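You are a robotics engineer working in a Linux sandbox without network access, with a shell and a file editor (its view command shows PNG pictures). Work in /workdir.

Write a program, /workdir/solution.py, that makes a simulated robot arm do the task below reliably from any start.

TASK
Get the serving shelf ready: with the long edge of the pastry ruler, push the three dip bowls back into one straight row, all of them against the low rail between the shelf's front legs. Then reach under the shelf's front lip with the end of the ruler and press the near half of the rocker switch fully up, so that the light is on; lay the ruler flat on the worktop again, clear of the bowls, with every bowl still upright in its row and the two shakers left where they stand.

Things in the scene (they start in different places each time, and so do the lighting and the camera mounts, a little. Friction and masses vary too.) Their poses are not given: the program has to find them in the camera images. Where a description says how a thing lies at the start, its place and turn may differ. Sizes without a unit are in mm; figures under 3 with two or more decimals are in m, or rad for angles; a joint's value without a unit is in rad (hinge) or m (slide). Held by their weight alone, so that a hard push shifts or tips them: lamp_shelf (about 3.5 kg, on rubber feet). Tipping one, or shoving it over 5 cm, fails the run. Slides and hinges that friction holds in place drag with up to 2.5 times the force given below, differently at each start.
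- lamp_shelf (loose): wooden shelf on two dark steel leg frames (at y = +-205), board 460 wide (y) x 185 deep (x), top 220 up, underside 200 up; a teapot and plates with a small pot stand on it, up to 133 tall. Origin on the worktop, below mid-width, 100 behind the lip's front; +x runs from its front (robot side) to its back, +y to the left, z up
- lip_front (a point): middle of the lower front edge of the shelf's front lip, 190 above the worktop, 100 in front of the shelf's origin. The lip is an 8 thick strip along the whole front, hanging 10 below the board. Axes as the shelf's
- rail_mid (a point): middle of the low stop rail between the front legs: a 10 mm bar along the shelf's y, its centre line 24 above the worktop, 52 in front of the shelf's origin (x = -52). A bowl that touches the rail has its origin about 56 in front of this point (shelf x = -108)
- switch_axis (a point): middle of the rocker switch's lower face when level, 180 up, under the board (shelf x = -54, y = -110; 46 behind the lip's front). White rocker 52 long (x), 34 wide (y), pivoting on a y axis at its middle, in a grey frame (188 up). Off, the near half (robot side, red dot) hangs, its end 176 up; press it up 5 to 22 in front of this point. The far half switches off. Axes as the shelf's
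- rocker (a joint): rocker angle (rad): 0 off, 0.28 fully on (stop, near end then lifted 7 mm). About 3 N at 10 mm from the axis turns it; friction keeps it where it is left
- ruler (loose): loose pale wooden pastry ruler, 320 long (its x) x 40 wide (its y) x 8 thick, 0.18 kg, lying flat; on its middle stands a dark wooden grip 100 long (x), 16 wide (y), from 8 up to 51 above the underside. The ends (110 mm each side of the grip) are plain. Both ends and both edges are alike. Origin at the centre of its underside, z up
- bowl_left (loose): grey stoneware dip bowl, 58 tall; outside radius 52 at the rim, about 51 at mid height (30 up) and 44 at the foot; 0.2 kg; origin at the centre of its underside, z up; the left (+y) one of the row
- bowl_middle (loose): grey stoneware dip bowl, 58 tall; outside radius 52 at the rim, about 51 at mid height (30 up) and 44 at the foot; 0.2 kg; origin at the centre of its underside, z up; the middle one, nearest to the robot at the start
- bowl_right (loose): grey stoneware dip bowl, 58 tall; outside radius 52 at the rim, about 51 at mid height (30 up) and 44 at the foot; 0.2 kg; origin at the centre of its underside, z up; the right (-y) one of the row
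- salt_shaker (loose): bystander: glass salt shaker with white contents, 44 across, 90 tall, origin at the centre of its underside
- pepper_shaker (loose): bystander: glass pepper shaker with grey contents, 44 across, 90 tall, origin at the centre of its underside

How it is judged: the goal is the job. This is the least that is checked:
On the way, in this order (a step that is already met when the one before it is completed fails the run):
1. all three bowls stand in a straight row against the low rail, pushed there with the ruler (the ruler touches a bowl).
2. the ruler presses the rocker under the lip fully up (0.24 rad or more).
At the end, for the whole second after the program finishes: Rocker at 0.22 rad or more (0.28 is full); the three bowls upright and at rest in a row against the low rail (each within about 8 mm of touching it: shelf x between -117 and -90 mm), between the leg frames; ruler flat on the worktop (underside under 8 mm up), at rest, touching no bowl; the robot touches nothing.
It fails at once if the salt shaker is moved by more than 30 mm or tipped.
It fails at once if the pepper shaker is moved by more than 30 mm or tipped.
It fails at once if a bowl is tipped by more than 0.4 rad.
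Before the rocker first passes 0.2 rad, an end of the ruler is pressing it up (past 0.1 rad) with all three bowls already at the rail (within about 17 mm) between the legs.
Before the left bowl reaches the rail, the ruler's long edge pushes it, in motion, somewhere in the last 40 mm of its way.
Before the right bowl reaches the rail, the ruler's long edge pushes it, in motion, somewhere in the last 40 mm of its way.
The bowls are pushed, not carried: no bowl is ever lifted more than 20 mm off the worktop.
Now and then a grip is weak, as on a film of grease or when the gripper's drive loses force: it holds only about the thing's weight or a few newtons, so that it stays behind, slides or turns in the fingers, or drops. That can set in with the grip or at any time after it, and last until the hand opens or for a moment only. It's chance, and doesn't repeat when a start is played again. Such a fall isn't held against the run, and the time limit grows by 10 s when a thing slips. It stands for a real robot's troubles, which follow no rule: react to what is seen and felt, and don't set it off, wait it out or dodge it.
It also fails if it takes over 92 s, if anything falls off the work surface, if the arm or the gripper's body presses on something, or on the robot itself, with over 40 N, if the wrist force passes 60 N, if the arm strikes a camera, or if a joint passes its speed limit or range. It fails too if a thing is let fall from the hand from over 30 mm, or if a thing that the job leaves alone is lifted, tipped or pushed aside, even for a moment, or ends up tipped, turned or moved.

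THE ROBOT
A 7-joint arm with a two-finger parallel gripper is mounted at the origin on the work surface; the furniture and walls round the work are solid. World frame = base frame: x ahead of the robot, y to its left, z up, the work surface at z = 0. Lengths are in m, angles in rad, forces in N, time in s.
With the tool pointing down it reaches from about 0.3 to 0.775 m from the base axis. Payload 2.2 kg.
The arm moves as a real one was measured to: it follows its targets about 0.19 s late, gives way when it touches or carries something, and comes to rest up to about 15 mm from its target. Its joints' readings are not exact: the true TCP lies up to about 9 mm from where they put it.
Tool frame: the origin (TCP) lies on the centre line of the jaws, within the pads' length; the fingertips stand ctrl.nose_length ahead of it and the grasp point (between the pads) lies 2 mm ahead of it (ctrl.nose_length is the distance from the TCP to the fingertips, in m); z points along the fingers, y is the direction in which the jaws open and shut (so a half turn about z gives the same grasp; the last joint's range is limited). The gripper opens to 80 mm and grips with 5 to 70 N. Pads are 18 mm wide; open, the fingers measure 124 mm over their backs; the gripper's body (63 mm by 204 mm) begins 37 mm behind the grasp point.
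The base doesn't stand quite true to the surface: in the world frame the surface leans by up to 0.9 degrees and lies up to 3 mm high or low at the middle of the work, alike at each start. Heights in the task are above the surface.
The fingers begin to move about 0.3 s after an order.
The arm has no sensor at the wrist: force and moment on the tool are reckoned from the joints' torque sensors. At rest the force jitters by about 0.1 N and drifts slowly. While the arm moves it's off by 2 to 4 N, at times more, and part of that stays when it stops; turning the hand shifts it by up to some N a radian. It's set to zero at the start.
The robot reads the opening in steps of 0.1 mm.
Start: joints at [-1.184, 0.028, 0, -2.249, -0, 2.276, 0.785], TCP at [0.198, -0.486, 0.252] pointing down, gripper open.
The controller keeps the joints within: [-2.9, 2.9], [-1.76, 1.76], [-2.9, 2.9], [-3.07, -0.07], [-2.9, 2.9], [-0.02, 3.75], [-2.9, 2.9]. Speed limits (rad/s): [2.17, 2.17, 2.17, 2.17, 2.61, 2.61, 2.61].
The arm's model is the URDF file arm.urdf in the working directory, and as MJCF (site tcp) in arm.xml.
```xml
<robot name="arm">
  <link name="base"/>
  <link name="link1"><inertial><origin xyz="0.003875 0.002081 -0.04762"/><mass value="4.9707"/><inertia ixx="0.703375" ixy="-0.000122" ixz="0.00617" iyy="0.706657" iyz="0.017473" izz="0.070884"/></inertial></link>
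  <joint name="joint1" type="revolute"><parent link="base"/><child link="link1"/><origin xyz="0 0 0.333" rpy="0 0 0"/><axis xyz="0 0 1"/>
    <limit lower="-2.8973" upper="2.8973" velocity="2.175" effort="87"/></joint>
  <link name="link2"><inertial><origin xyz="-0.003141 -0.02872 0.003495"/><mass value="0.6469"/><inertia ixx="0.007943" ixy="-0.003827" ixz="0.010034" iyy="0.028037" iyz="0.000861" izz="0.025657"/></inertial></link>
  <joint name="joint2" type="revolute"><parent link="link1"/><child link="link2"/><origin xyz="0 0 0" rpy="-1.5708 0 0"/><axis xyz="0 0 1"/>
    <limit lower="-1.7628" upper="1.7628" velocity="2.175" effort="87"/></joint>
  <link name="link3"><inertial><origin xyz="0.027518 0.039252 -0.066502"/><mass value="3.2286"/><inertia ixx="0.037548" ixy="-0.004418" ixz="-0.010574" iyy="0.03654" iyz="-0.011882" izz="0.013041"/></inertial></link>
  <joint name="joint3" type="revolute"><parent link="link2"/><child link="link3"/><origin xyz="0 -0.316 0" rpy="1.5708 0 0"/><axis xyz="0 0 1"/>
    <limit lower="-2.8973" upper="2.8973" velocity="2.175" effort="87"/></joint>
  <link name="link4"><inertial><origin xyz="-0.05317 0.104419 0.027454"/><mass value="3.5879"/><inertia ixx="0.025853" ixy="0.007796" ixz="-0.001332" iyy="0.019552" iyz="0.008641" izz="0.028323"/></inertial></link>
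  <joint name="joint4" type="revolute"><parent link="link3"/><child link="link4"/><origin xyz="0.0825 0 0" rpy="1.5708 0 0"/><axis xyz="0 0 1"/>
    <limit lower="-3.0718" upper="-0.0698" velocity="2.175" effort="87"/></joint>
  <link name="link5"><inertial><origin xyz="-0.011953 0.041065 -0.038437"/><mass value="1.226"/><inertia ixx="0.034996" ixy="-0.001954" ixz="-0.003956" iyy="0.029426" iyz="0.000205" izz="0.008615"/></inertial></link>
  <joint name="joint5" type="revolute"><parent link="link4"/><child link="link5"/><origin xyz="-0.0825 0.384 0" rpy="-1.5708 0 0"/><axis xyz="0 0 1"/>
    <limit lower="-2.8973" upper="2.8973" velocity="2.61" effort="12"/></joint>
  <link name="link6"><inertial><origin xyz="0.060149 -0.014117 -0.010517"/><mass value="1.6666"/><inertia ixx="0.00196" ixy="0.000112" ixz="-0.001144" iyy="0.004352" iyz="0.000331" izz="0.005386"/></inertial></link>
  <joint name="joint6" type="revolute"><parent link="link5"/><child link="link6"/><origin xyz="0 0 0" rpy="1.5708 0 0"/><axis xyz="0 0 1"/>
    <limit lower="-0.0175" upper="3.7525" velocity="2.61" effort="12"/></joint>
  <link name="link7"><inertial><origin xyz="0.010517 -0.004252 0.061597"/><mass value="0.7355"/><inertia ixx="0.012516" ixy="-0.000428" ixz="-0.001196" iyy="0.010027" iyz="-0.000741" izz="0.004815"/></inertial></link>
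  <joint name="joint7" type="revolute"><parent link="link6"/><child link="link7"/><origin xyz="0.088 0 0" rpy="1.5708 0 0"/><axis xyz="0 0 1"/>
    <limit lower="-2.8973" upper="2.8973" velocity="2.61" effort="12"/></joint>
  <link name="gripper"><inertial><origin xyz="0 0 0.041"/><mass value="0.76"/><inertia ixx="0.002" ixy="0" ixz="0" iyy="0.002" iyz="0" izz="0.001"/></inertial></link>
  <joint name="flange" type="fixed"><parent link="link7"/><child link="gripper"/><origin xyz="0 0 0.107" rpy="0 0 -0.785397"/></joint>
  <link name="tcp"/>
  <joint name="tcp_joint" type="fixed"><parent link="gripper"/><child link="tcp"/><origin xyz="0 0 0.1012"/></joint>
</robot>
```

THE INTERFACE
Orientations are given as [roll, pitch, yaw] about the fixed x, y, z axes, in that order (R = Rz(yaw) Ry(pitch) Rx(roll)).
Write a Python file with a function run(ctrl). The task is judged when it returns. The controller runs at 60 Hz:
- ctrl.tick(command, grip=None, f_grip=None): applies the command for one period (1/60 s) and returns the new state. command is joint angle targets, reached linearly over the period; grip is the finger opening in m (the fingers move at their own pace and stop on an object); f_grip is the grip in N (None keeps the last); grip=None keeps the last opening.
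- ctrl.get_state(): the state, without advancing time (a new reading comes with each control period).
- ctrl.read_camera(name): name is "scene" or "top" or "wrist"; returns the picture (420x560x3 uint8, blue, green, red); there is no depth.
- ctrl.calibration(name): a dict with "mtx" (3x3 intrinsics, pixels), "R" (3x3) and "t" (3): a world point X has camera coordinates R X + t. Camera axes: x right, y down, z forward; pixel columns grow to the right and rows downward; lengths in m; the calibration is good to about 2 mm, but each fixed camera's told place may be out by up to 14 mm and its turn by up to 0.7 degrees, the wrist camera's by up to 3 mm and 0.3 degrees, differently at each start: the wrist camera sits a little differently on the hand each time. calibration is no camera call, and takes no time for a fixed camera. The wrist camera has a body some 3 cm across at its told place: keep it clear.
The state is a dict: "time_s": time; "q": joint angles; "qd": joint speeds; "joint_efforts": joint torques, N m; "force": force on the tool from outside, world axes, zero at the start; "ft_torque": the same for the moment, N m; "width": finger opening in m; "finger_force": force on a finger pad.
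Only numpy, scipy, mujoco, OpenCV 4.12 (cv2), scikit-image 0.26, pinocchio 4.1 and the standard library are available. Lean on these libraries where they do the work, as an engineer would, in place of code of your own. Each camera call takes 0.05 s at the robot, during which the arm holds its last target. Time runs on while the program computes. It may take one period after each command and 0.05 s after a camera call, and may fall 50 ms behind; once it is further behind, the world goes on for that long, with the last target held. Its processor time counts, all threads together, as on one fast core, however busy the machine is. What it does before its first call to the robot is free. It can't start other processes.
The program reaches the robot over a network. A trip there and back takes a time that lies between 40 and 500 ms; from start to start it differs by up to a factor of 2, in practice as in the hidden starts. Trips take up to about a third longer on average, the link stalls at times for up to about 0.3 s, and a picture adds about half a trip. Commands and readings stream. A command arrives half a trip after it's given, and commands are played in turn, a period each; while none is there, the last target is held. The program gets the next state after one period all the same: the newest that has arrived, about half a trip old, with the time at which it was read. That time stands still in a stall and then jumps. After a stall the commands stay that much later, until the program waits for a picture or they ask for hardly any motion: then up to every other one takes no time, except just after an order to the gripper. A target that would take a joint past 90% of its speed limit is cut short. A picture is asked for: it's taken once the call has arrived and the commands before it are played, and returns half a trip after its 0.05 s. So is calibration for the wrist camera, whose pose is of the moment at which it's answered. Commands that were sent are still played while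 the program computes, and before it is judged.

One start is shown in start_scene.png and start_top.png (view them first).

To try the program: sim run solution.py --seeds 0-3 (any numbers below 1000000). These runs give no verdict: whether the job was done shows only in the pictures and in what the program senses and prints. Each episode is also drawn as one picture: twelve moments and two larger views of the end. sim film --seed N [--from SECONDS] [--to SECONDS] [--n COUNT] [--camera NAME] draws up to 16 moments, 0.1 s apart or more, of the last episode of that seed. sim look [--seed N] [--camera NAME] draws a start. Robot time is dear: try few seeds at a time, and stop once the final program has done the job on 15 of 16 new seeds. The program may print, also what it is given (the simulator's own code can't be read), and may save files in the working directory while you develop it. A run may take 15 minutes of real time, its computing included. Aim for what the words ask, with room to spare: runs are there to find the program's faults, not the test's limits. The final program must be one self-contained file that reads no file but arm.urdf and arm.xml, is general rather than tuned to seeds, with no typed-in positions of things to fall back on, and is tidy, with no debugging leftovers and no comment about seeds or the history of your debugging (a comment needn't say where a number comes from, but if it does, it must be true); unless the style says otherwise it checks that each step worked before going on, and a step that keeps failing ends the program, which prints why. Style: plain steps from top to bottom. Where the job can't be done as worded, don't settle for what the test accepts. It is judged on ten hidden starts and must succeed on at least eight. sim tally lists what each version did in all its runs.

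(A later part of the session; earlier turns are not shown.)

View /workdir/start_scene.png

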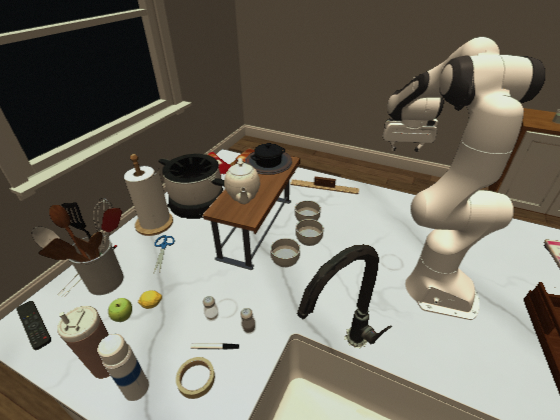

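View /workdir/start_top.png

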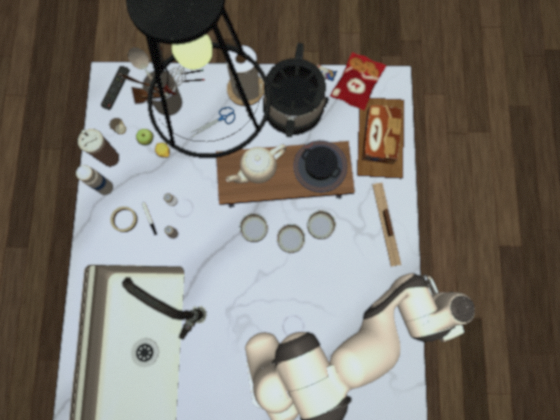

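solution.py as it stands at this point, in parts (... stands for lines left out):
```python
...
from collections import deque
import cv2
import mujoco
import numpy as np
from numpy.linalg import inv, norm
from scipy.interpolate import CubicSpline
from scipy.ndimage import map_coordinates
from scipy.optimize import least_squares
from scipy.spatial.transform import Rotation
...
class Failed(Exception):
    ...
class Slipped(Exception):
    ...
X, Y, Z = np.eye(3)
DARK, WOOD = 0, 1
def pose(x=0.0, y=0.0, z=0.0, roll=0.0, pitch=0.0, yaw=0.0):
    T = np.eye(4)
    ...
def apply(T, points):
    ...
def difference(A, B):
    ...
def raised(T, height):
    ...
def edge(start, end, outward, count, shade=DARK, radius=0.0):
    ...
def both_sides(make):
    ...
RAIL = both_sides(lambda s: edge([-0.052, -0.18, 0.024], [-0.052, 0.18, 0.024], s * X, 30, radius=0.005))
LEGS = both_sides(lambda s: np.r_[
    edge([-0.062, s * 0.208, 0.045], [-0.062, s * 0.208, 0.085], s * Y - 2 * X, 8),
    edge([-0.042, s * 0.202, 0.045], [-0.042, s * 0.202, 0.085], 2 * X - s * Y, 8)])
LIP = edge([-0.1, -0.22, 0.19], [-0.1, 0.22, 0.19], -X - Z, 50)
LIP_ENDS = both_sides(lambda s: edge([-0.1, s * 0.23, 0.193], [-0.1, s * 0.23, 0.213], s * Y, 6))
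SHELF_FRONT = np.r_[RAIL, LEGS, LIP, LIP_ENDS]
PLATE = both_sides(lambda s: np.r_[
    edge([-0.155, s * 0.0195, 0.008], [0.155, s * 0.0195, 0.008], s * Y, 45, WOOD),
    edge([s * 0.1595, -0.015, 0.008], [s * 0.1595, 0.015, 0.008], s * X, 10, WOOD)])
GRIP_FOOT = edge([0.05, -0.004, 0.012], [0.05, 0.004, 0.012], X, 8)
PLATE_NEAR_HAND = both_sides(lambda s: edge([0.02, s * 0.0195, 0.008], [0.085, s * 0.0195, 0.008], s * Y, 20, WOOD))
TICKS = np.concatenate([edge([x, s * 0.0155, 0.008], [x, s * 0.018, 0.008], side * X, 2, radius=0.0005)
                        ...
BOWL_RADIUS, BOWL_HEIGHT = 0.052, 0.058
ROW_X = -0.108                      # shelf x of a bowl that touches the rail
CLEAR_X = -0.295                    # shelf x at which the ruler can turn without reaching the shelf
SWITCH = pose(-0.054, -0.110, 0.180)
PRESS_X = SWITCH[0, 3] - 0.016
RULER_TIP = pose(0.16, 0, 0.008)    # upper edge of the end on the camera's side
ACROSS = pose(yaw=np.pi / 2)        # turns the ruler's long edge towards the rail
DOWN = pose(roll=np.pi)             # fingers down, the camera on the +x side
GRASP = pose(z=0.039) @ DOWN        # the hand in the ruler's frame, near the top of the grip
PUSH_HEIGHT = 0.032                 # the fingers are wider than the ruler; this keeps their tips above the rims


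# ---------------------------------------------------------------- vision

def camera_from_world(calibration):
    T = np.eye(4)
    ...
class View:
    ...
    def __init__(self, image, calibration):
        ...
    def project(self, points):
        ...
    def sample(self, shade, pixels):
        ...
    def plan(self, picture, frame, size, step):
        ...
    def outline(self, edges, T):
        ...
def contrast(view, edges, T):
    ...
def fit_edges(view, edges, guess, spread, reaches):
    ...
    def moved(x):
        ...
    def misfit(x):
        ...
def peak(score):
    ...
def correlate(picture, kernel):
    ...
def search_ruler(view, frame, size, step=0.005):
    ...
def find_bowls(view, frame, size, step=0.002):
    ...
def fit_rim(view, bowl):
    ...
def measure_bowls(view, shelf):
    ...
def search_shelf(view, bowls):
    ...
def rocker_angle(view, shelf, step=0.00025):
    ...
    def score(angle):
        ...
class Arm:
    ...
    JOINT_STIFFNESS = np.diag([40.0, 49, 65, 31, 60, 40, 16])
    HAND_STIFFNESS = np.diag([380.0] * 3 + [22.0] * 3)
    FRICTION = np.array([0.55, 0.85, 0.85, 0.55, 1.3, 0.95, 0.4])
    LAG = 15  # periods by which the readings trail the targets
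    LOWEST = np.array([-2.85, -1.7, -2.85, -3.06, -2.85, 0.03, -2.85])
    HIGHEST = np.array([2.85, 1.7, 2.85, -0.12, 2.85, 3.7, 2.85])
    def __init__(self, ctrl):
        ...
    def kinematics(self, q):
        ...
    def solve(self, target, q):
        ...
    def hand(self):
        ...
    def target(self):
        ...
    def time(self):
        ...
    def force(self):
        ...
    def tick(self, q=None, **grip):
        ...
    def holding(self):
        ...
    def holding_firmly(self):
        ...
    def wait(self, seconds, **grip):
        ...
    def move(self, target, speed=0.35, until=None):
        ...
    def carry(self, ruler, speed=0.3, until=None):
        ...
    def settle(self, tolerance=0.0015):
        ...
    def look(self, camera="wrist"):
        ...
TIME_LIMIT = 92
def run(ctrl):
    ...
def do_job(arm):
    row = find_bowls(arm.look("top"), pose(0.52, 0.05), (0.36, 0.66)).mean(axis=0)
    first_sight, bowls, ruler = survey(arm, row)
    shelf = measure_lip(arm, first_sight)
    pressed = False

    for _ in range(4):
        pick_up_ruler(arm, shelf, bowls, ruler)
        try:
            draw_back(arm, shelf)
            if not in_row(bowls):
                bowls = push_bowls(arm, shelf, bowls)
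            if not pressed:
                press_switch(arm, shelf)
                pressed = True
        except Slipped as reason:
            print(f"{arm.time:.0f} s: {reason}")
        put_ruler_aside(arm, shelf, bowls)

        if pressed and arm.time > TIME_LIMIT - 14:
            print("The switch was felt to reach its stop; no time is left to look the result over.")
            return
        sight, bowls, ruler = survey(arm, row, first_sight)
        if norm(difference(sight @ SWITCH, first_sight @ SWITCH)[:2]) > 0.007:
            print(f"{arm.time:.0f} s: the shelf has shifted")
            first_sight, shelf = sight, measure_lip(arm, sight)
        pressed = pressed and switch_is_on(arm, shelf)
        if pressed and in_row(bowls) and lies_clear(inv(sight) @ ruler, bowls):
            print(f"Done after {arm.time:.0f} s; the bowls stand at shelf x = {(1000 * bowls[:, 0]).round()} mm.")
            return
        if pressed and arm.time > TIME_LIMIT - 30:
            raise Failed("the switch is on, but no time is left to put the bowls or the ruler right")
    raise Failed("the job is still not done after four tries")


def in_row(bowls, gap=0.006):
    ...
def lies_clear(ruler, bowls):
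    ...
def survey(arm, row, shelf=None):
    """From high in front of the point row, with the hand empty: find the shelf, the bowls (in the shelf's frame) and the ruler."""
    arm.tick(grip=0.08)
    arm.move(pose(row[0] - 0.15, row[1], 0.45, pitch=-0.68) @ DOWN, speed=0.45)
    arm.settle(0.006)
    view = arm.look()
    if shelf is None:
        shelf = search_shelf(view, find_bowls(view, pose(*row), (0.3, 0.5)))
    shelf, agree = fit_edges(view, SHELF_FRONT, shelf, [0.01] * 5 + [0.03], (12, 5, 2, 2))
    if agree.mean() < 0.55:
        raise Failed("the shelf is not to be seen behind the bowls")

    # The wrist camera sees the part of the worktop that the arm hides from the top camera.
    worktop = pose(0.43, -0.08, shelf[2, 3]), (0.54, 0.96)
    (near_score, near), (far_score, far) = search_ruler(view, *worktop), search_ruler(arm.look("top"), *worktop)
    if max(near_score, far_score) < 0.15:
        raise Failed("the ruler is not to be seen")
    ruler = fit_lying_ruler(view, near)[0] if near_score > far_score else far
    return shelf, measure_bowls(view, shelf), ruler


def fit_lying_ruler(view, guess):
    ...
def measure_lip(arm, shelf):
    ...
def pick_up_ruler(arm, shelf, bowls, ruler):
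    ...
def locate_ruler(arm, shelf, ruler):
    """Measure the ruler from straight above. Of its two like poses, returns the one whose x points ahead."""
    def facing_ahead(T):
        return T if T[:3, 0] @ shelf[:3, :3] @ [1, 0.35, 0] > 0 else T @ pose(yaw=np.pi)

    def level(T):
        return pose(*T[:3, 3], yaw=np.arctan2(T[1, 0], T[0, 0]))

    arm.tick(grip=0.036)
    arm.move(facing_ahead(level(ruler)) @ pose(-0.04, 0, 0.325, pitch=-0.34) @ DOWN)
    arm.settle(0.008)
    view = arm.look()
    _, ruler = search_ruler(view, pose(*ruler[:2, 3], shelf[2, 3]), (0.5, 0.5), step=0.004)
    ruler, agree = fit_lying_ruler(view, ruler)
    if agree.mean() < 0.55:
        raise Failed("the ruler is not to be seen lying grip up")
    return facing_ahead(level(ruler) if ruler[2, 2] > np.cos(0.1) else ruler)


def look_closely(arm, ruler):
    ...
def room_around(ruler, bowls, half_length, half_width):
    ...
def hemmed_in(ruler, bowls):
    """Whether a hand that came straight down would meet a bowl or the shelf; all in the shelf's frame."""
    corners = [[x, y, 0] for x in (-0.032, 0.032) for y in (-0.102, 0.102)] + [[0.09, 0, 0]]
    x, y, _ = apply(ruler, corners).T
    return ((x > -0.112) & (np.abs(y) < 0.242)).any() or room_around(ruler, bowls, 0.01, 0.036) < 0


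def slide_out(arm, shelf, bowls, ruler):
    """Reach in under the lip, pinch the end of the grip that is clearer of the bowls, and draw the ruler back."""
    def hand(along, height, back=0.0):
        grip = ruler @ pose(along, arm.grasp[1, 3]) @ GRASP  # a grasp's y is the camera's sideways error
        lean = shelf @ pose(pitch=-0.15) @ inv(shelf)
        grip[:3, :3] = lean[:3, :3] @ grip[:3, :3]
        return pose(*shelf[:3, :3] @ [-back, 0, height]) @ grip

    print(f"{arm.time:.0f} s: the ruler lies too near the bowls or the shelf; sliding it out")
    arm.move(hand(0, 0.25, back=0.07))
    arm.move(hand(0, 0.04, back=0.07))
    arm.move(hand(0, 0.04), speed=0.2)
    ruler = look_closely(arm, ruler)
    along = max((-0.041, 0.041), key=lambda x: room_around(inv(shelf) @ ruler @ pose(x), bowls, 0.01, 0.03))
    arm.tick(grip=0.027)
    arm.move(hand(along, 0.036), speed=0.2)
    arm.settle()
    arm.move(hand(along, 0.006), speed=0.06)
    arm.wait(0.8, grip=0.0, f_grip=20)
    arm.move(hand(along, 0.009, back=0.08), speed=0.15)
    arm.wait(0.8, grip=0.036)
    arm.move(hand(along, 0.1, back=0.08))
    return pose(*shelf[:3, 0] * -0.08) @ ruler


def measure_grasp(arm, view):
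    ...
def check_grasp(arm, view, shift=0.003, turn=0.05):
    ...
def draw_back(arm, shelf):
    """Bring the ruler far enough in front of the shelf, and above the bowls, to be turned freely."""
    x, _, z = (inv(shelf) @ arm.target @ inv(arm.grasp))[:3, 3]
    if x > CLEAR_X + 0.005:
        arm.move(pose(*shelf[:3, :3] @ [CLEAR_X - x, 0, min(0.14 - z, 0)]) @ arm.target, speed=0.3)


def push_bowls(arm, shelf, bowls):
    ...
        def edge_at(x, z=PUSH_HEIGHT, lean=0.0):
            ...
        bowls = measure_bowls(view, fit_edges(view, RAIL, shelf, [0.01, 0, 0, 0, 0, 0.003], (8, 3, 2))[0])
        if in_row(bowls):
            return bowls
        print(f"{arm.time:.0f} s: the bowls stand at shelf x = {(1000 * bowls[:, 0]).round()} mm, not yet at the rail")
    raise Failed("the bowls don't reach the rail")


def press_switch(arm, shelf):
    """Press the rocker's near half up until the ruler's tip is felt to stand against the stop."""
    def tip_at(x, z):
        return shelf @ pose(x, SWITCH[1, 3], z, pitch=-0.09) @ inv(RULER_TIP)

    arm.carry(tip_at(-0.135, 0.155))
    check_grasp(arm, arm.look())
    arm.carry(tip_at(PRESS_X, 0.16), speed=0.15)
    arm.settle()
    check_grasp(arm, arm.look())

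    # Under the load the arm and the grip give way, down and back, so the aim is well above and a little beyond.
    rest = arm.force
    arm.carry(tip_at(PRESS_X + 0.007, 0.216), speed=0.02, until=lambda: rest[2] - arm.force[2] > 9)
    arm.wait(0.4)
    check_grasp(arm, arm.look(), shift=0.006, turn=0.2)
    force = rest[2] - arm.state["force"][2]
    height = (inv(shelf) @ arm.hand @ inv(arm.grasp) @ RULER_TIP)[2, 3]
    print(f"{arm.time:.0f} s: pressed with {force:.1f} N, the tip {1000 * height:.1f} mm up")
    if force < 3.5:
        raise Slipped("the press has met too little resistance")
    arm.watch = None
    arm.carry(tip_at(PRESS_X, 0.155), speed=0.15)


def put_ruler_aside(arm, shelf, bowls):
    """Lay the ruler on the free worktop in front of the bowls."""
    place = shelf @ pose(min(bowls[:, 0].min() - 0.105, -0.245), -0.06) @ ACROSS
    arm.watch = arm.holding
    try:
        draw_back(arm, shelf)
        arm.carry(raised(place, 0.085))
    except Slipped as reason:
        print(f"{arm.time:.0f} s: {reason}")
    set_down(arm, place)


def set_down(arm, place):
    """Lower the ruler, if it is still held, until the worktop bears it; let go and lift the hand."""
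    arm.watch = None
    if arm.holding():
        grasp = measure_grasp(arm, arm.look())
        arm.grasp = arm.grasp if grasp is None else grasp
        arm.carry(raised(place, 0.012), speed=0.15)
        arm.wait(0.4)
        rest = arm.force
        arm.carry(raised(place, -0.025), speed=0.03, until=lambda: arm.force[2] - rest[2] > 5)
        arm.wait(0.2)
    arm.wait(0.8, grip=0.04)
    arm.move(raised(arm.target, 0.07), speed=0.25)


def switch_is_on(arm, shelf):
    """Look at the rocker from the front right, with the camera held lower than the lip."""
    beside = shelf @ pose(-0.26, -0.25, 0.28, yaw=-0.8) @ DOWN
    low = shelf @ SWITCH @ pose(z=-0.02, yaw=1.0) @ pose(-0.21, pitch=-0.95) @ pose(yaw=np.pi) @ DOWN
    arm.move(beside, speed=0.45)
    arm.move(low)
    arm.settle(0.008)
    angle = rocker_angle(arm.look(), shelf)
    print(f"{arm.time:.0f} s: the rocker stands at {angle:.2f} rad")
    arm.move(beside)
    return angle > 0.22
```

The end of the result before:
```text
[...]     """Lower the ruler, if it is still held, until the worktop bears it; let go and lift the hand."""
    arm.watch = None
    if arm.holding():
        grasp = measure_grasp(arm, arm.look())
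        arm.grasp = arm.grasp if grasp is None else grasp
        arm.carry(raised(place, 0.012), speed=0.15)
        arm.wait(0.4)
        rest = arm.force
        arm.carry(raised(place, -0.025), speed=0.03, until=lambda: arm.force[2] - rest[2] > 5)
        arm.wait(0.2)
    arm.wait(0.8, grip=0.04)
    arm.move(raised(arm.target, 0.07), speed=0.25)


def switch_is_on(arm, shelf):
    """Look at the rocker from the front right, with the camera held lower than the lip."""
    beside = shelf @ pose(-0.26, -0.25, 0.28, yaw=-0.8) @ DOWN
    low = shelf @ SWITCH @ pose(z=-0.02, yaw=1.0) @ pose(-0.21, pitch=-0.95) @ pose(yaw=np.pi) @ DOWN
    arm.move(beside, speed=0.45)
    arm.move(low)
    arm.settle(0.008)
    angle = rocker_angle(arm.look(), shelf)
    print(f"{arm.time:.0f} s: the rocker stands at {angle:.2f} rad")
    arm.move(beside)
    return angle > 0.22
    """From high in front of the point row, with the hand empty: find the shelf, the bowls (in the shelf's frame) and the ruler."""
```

```bash
cd /workdir; python3 - <<'E'
s=open('solution.py').read()
def rep(a,b):
    global s
    assert a in s,a
    s=s.replace(a,b)
rep('''    arm.watch = arm.holding
    try:
        draw_back(arm, shelf)
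''','''    arm.watch = None
    draw_back(arm, shelf)
    arm.watch = arm.holding
    try:
''')
rep("Bring the ruler far enough in front of the shelf, and above the bowls, to be turned freely.","Bring the hand far enough in front of the shelf for the ruler to be turned freely.")
rep('''"""From high in front of the point row, with the hand empty: find the shelf, the bowls (in the shelf's frame) and the ruler."""''','''"""Look down on the bowls' row, the hand empty: find the shelf, the bowls (in its frame) and the ruler."""''')
open('solution.py','w').write(s)
E
sim run solution.py --seeds 100-107
```

```text
seed 100: ran (52.35 s, 0.82 s of it while the program computed)
  peaks (forces smoothed over 0.04 s; joint_speed as a share of its limit): {'wrist_N': 8.17, 'joint_speed': 0.55}
  printed:
    35 s: pressed with 3.9 N, the tip 180.5 mm up
    49 s: the rocker stands at 0.28 rad
    Done after 51 s; the bowls stand at shelf x = [-110. -110. -110.] mm.
seed 101: ran (47.98 s, 0.82 s of it while the program computed)
  peaks (forces smoothed over 0.04 s; joint_speed as a share of its limit): {'wrist_N': 9.53, 'joint_speed': 0.51}
  printed:
    31 s: pressed with 8.2 N, the tip 179.9 mm up
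    45 s: the rocker stands at 0.28 rad
    Done after 47 s; the bowls stand at shelf x = [-110. -109. -110.] mm.
seed 102: ran (50.63 s, 0.82 s of it while the program computed)
  peaks (forces smoothed over 0.04 s; joint_speed as a share of its limit): {'wrist_N': 9.19, 'joint_speed': 0.57}
  printed:
    33 s: pressed with 8.8 N, the tip 177.9 mm up
    48 s: the rocker stands at 0.25 rad
    Done after 49 s; the bowls stand at shelf x = [-110. -109. -109.] mm.
seed 103: ran (50.86 s, 0.82 s of it while the program computed)
  peaks (forces smoothed over 0.04 s; joint_speed as a share of its limit): {'wrist_N': 8.17, 'joint_speed': 0.55}
  printed:
    33 s: pressed with 8.4 N, the tip 181.7 mm up
    48 s: the rocker stands at 0.28 rad
    Done after 49 s; the bowls stand at shelf x = [-109. -109. -109.] mm.
seed 104: ran (54.0 s, 0.87 s of it while the program computed)
  peaks (forces smoothed over 0.04 s; joint_speed as a share of its limit): {'wrist_N': 8.47, 'joint_speed': 0.54}
  printed:
    36 s: pressed with 6.9 N, the tip 180.5 mm up
    51 s: the rocker stands at 0.27 rad
    Done after 53 s; the bowls stand at shelf x = [-110. -109. -109.] mm.
seed 105: ran (69.97 s, 1.04 s of it while the program computed)
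  peaks (forces smoothed over 0.04 s; joint_speed as a share of its limit): {'wrist_N': 8.75, 'joint_speed': 0.57}
  printed:
    14 s: the grip has gone weak
    25 s: the grip has gone weak
    53 s: pressed with 8.1 N, the tip 179.0 mm up
    67 s: the rocker stands at 0.26 rad
    Done after 69 s; the bowls stand at shelf x = [-110. -110. -109.] mm.
seed 106: ran (51.33 s, 0.89 s of it while the program computed)
  peaks (forces smoothed over 0.04 s; joint_speed as a share of its limit): {'wrist_N': 7.83, 'joint_speed': 0.5}
  printed:
    34 s: pressed with 6.6 N, the tip 179.9 mm up
    48 s: the rocker stands at 0.26 rad
    Done after 50 s; the bowls stand at shelf x = [-110. -110. -109.] mm.
seed 107: ran (46.7 s, 0.92 s of it while the program computed)
  peaks (forces smoothed over 0.04 s; joint_speed as a share of its limit): {'wrist_N': 8.84, 'joint_speed': 0.57}
  printed:
    30 s: pressed with 5.1 N, the tip 181.9 mm up
    44 s: the rocker stands at 0.28 rad
    Done after 45 s; the bowls stand at shelf x = [-110. -110. -110.] mm.
seed 100 drawn, picture: /workdir/pics/film_40_100.png
seed 101 drawn, picture: /workdir/pics/film_40_101.png
seed 102 drawn, picture: /workdir/pics/film_40_102.png
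seed 103 drawn, picture: /workdir/pics/film_40_103.png
seed 104 drawn, picture: /workdir/pics/film_40_104.png
seed 105 drawn, picture: /workdir/pics/film_40_105.png
seed 106 drawn, picture: /workdir/pics/film_40_106.png
seed 107 drawn, picture: /workdir/pics/film_40_107.png
8 run
```

View /workdir/pics/film_40_105.png

```bash
cd /workdir; sim film --seed 105 --from 13 --to 29 --n 16 --camera wrist
```

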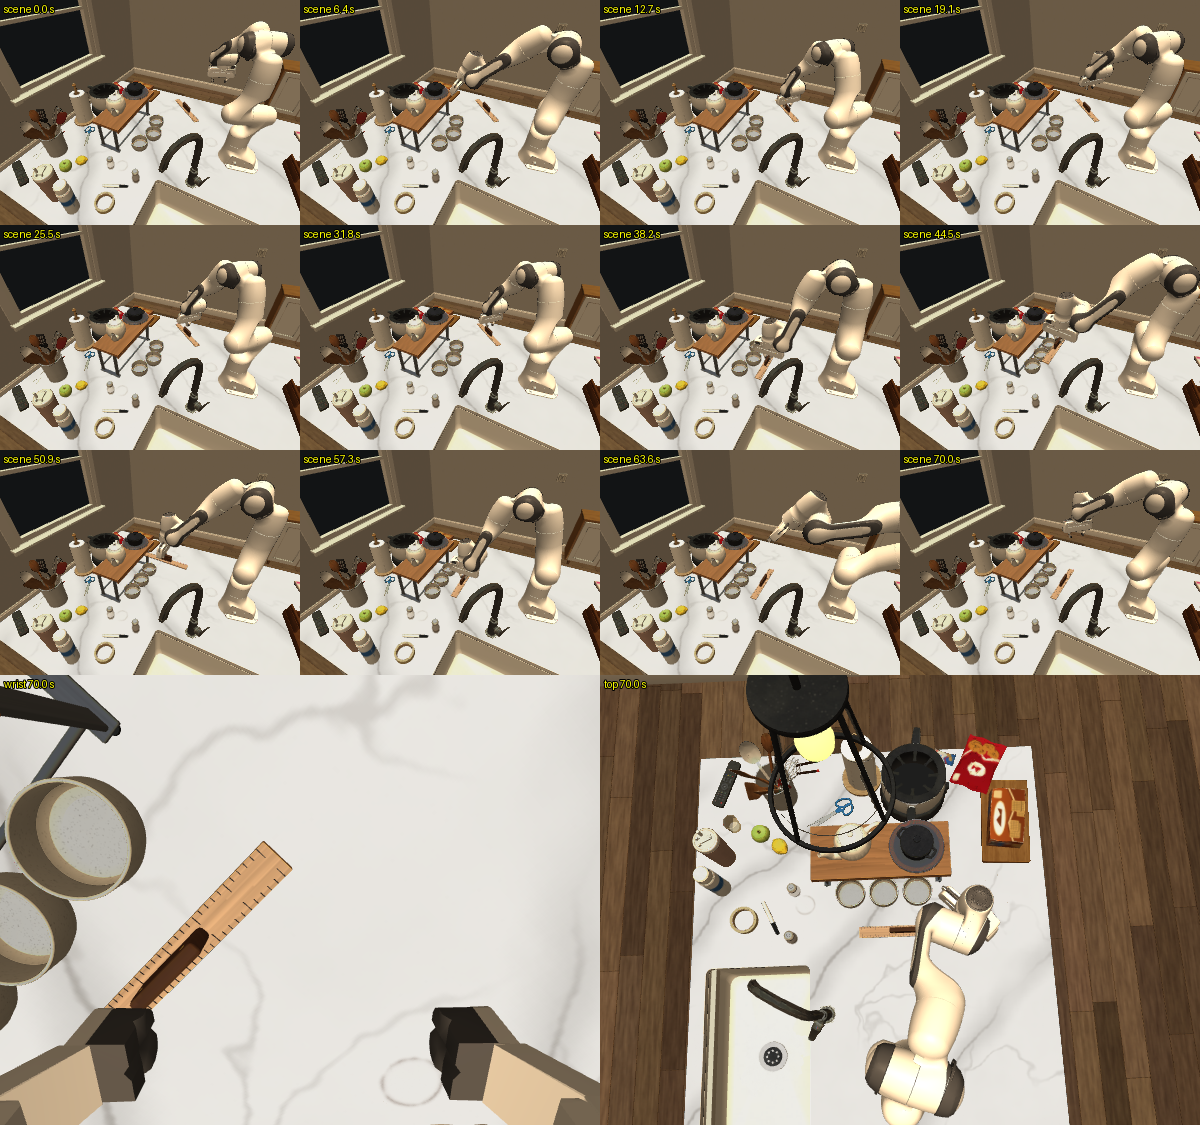

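```text
picture: /workdir/pics/part_4_105.png
```

View /workdir/pics/part_4_105.png

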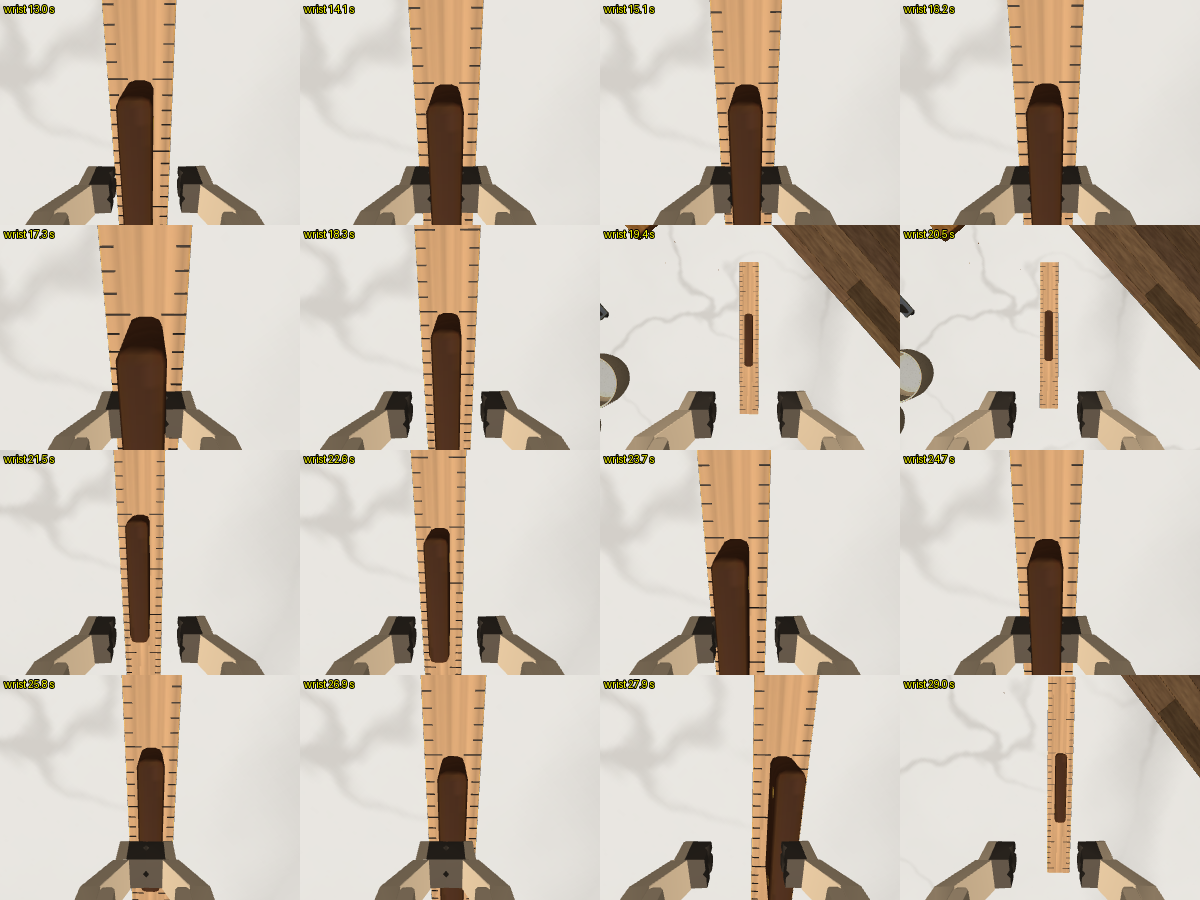

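```bash
cd /workdir; python3 - <<'E'
s=open('solution.py').read()
def rep(a,b):
    global s
    assert a in s,a
    s=s.replace(a,b)
a=s.index("def put_ruler_aside"); b=s.index("def switch_is_on")
s=s[:a]+'''def put_ruler_aside(arm, shelf, bowls):
    """Lay the ruler on the free worktop in front of the bowls."""
    place = shelf @ pose(min(bowls[:, 0].min() - 0.105, -0.245), -0.06) @ ACROSS
    arm.watch = None
    draw_back(arm, shelf)
    set_down(arm, place, by_way_of=raised(place, 0.085))


def set_down(arm, place, by_way_of=None):
    """Lower the ruler until the worktop bears it, let go and lift the hand."""
    arm.watch = arm.holding
    try:
        if by_way_of is not None:
            arm.carry(by_way_of)
        grasp = measure_grasp(arm, arm.look())
        arm.grasp = arm.grasp if grasp is None else grasp
        arm.carry(raised(place, 0.012), speed=0.15)
        arm.wait(0.4)
        rest = arm.force
        arm.carry(raised(place, -0.025), speed=0.03, until=lambda: arm.force[2] - rest[2] > 5)
        arm.wait(0.2)
    except Slipped as reason:
        # The shut fingers may be resting on the grip, and would roll the ruler over if they opened there.
        print(f"{arm.time:.0f} s: {reason}")
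        arm.move(raised(arm.target, 0.03))
    arm.watch = None
    arm.wait(0.8, grip=OPENING)
    arm.move(raised(arm.target, 0.07), speed=0.25)


'''+s[b:]
rep("grip=0.036","grip=OPENING")
rep("room_around(ruler, bowls, 0.01, 0.036)","room_around(ruler, bowls, 0.01, OPENING / 2 + 0.018)")
rep("arm.wait(0.8, grip=OPENING)\n    arm.move(hand(along, 0.1","arm.wait(0.8, grip=OPENING)\n    arm.move(hand(along, 0.1")
rep("PUSH_HEIGHT =","OPENING = 0.042                     # of the fingers around the grip\nPUSH_HEIGHT =")
rep("rest[2] - arm.force[2] > 9","rest[2] - arm.force[2] > 11")
a=s.index("    force = rest[2] - arm.state"); b=s.index("    arm.watch = None\n    arm.carry(tip_at(PRESS_X, 0.155)")
s=s[:a]+'''    height = (inv(shelf) @ arm.hand @ inv(arm.grasp) @ RULER_TIP)[2, 3]
    print(f"{arm.time:.0f} s: the ruler's tip has stopped {1000 * height:.0f} mm up")
'''+s[b:]+""
rep('''    arm.carry(tip_at(PRESS_X, 0.155), speed=0.15)
''','''    arm.carry(tip_at(PRESS_X, 0.155), speed=0.15)
    return abs(height - SWITCH[2, 3]) < 0.008
''')
rep('''Press the rocker's near half up until the ruler's tip is felt to stand against the stop.''','''Press the rocker's near half up. Returns whether the ruler's tip was stopped at the rocker's height.''')
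rep('''                press_switch(arm, shelf)
                pressed = True
''','''                pressed = press_switch(arm, shelf)
''')
rep('''        pressed = pressed and switch_is_on(arm, shelf)
''','''        pressed = press_tried and switch_is_on(arm, shelf)
''')
rep("    pressed = False\n","    press_tried = pressed = False\n")
rep('''                pressed = press_switch(arm, shelf)
''','''                pressed = press_switch(arm, shelf)
                press_tried = True
''')
open('solution.py','w').write(s)
E
sed -i 's/^PLAN=.*/PLAN={56178:("drop",23.3),53897:("drop",12.4)}/' inject.py; cat solution.py hook.py inject.py > x.py; sim run x.py --seeds 15,25 2>&1 | grep -v '   grasp'; sim run solution.py --seeds 200-207 | grep -v drawn
```

```text
seed 15: ran (94.84 s, 1.43 s of it while the program computed)
  peaks (forces smoothed over 0.04 s; joint_speed as a share of its limit): {'wrist_N': 8.05, 'joint_speed': 0.58}
  printed:
    key 56178
       survey 4.0 [ 0.6899  0.0397  0.0108 -0.016   0.0045 -0.106 ] [-156.5 -110.  -206.5   10.1 -155.3  113.1] [ 0.3537 -0.4058  0.0108  0.      0.      3.0543]
       lip [-0.0018  0.      0.     -0.      0.      0.0036]
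       ruler 8.8 [ 0.3461 -0.4193  0.0105  0.      0.     -0.0667]
    INJECT drop 23.3167
    24 s: the grip has gone weak
    25 s: the ruler has dropped
       survey 29.6 [ 0.6878  0.0398  0.0068 -0.0174  0.0083 -0.1073] [-109.7 -107.7 -110.2    8.7 -109.9  115.3] [0.5001 0.0582 0.0078 0.     0.0373 1.4708]
       ruler 32.6 [0.5017 0.0516 0.0055 0.     0.     1.4779]
    33 s: the ruler lies too near the bowls or the shelf; sliding it out
       ruler 44.1 [0.4212 0.063  0.0048 0.     0.     1.4829]
    58 s: the ruler has moved in the fingers
       survey 68.4 [ 0.6875  0.0396  0.0068 -0.0187  0.0089 -0.1069] [-109.7 -107.6 -110.1    8.7 -109.9  115.4] [ 0.4369 -0.0091  0.0148  0.     -0.0556  1.4732]
       ruler 71.3 [ 0.4378 -0.0111  0.0054  0.      0.      1.4635]
    86 s: the ruler's tip has stopped 179 mm up
    The switch was felt to reach its stop; no time is left to look the result over.
seed 25: ran (56.35 s, 0.93 s of it while the program computed)
  peaks (forces smoothed over 0.04 s; joint_speed as a share of its limit): {'wrist_N': 8.58, 'joint_speed': 0.61}
  printed:
    key 53897
       survey 3.6 [ 0.6468 -0.0464  0.0084 -0.0157  0.0025 -0.0255] [-162.8 -112.8 -212.7   -4.3 -175.1  114.3] [ 0.3669 -0.2429  0.0084  0.      0.      2.9671]
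       lip [-0.0023 -0.      0.     -0.      0.      0.0028]
       ruler 7.9 [ 0.3741 -0.2436  0.0071  0.      0.     -0.1538]
    INJECT drop 12.4083
    13 s: the grip has gone weak
    13 s: the ruler has dropped
       ruler 16.8 [ 0.3789 -0.2483  0.005   0.      0.     -0.1522]
       row 32.2 [-109.5 -105.7 -109.2   -3.4 -109.3  117.1]
    40 s: the ruler's tip has stopped 182 mm up
       survey 49.8 [ 0.6451 -0.0461  0.0056 -0.0168  0.0067 -0.0261] [-109.2 -110.9 -109.5   -6.2 -109.4  116. ] [ 0.3962 -0.1042  0.0122  0.     -0.0612  1.5576]
    53 s: the rocker stands at 0.28 rad
    Done after 55 s; the bowls stand at shelf x = [-109. -109. -109.] mm.
seed 15 drawn, picture: /workdir/pics/film_42_15.png
seed 25 drawn, picture: /workdir/pics/film_42_25.png
2 run
seed 200: ran (50.58 s, 0.85 s of it while the program computed)
  peaks (forces smoothed over 0.04 s; joint_speed as a share of its limit): {'wrist_N': 8.84, 'joint_speed': 0.52}
  printed:
    33 s: the ruler's tip has stopped 180 mm up
    48 s: the rocker stands at 0.27 rad
    Done after 49 s; the bowls stand at shelf x = [-110. -110. -110.] mm.
seed 201: ran (50.98 s, 0.86 s of it while the program computed)
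  peaks (forces smoothed over 0.04 s; joint_speed as a share of its limit): {'wrist_N': 7.35, 'joint_speed': 0.55}
  printed:
    33 s: the ruler's tip has stopped 180 mm up
    48 s: the rocker stands at 0.28 rad
    Done after 50 s; the bowls stand at shelf x = [-110. -109. -109.] mm.
seed 202: ran (50.57 s, 0.93 s of it while the program computed)
  peaks (forces smoothed over 0.04 s; joint_speed as a share of its limit): {'wrist_N': 7.59, 'joint_speed': 0.6}
  printed:
    33 s: the ruler's tip has stopped 181 mm up
    48 s: the rocker stands at 0.27 rad
    Done after 49 s; the bowls stand at shelf x = [-110. -110. -110.] mm.
seed 203: ran (47.08 s, 0.83 s of it while the program computed)
  peaks (forces smoothed over 0.04 s; joint_speed as a share of its limit): {'wrist_N': 8.07, 'joint_speed': 0.53}
  printed:
    30 s: the ruler's tip has stopped 178 mm up
    44 s: the rocker stands at 0.28 rad
    Done after 46 s; the bowls stand at shelf x = [-111. -110. -110.] mm.
seed 204: ran (51.73 s, 0.87 s of it while the program computed)
  peaks (forces smoothed over 0.04 s; joint_speed as a share of its limit): {'wrist_N': 8.76, 'joint_speed': 0.58}
  printed:
    34 s: the ruler's tip has stopped 180 mm up
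    49 s: the rocker stands at 0.27 rad
    Done after 50 s; the bowls stand at shelf x = [-110. -109. -109.] mm.
seed 205: ran (52.81 s, 0.86 s of it while the program computed)
  peaks (forces smoothed over 0.04 s; joint_speed as a share of its limit): {'wrist_N': 9.04, 'joint_speed': 0.59}
  printed:
    35 s: the ruler's tip has stopped 180 mm up
    50 s: the rocker stands at 0.24 rad
    Done after 51 s; the bowls stand at shelf x = [-111. -111. -111.] mm.
seed 206: ran (51.23 s, 0.92 s of it while the program computed)
  peaks (forces smoothed over 0.04 s; joint_speed as a share of its limit): {'wrist_N': 7.86, 'joint_speed': 0.56}
  printed:
    34 s: the ruler's tip has stopped 179 mm up
    48 s: the rocker stands at 0.29 rad
    Done after 50 s; the bowls stand at shelf x = [-109. -110. -110.] mm.
seed 207: ran (52.45 s, 0.82 s of it while the program computed)
  peaks (forces smoothed over 0.04 s; joint_speed as a share of its limit): {'wrist_N': 8.99, 'joint_speed': 0.57}
  printed:
    35 s: the ruler's tip has stopped 179 mm up
    49 s: the rocker stands at 0.29 rad
    Done after 51 s; the bowls stand at shelf x = [-110. -110. -109.] mm.
8 run
```

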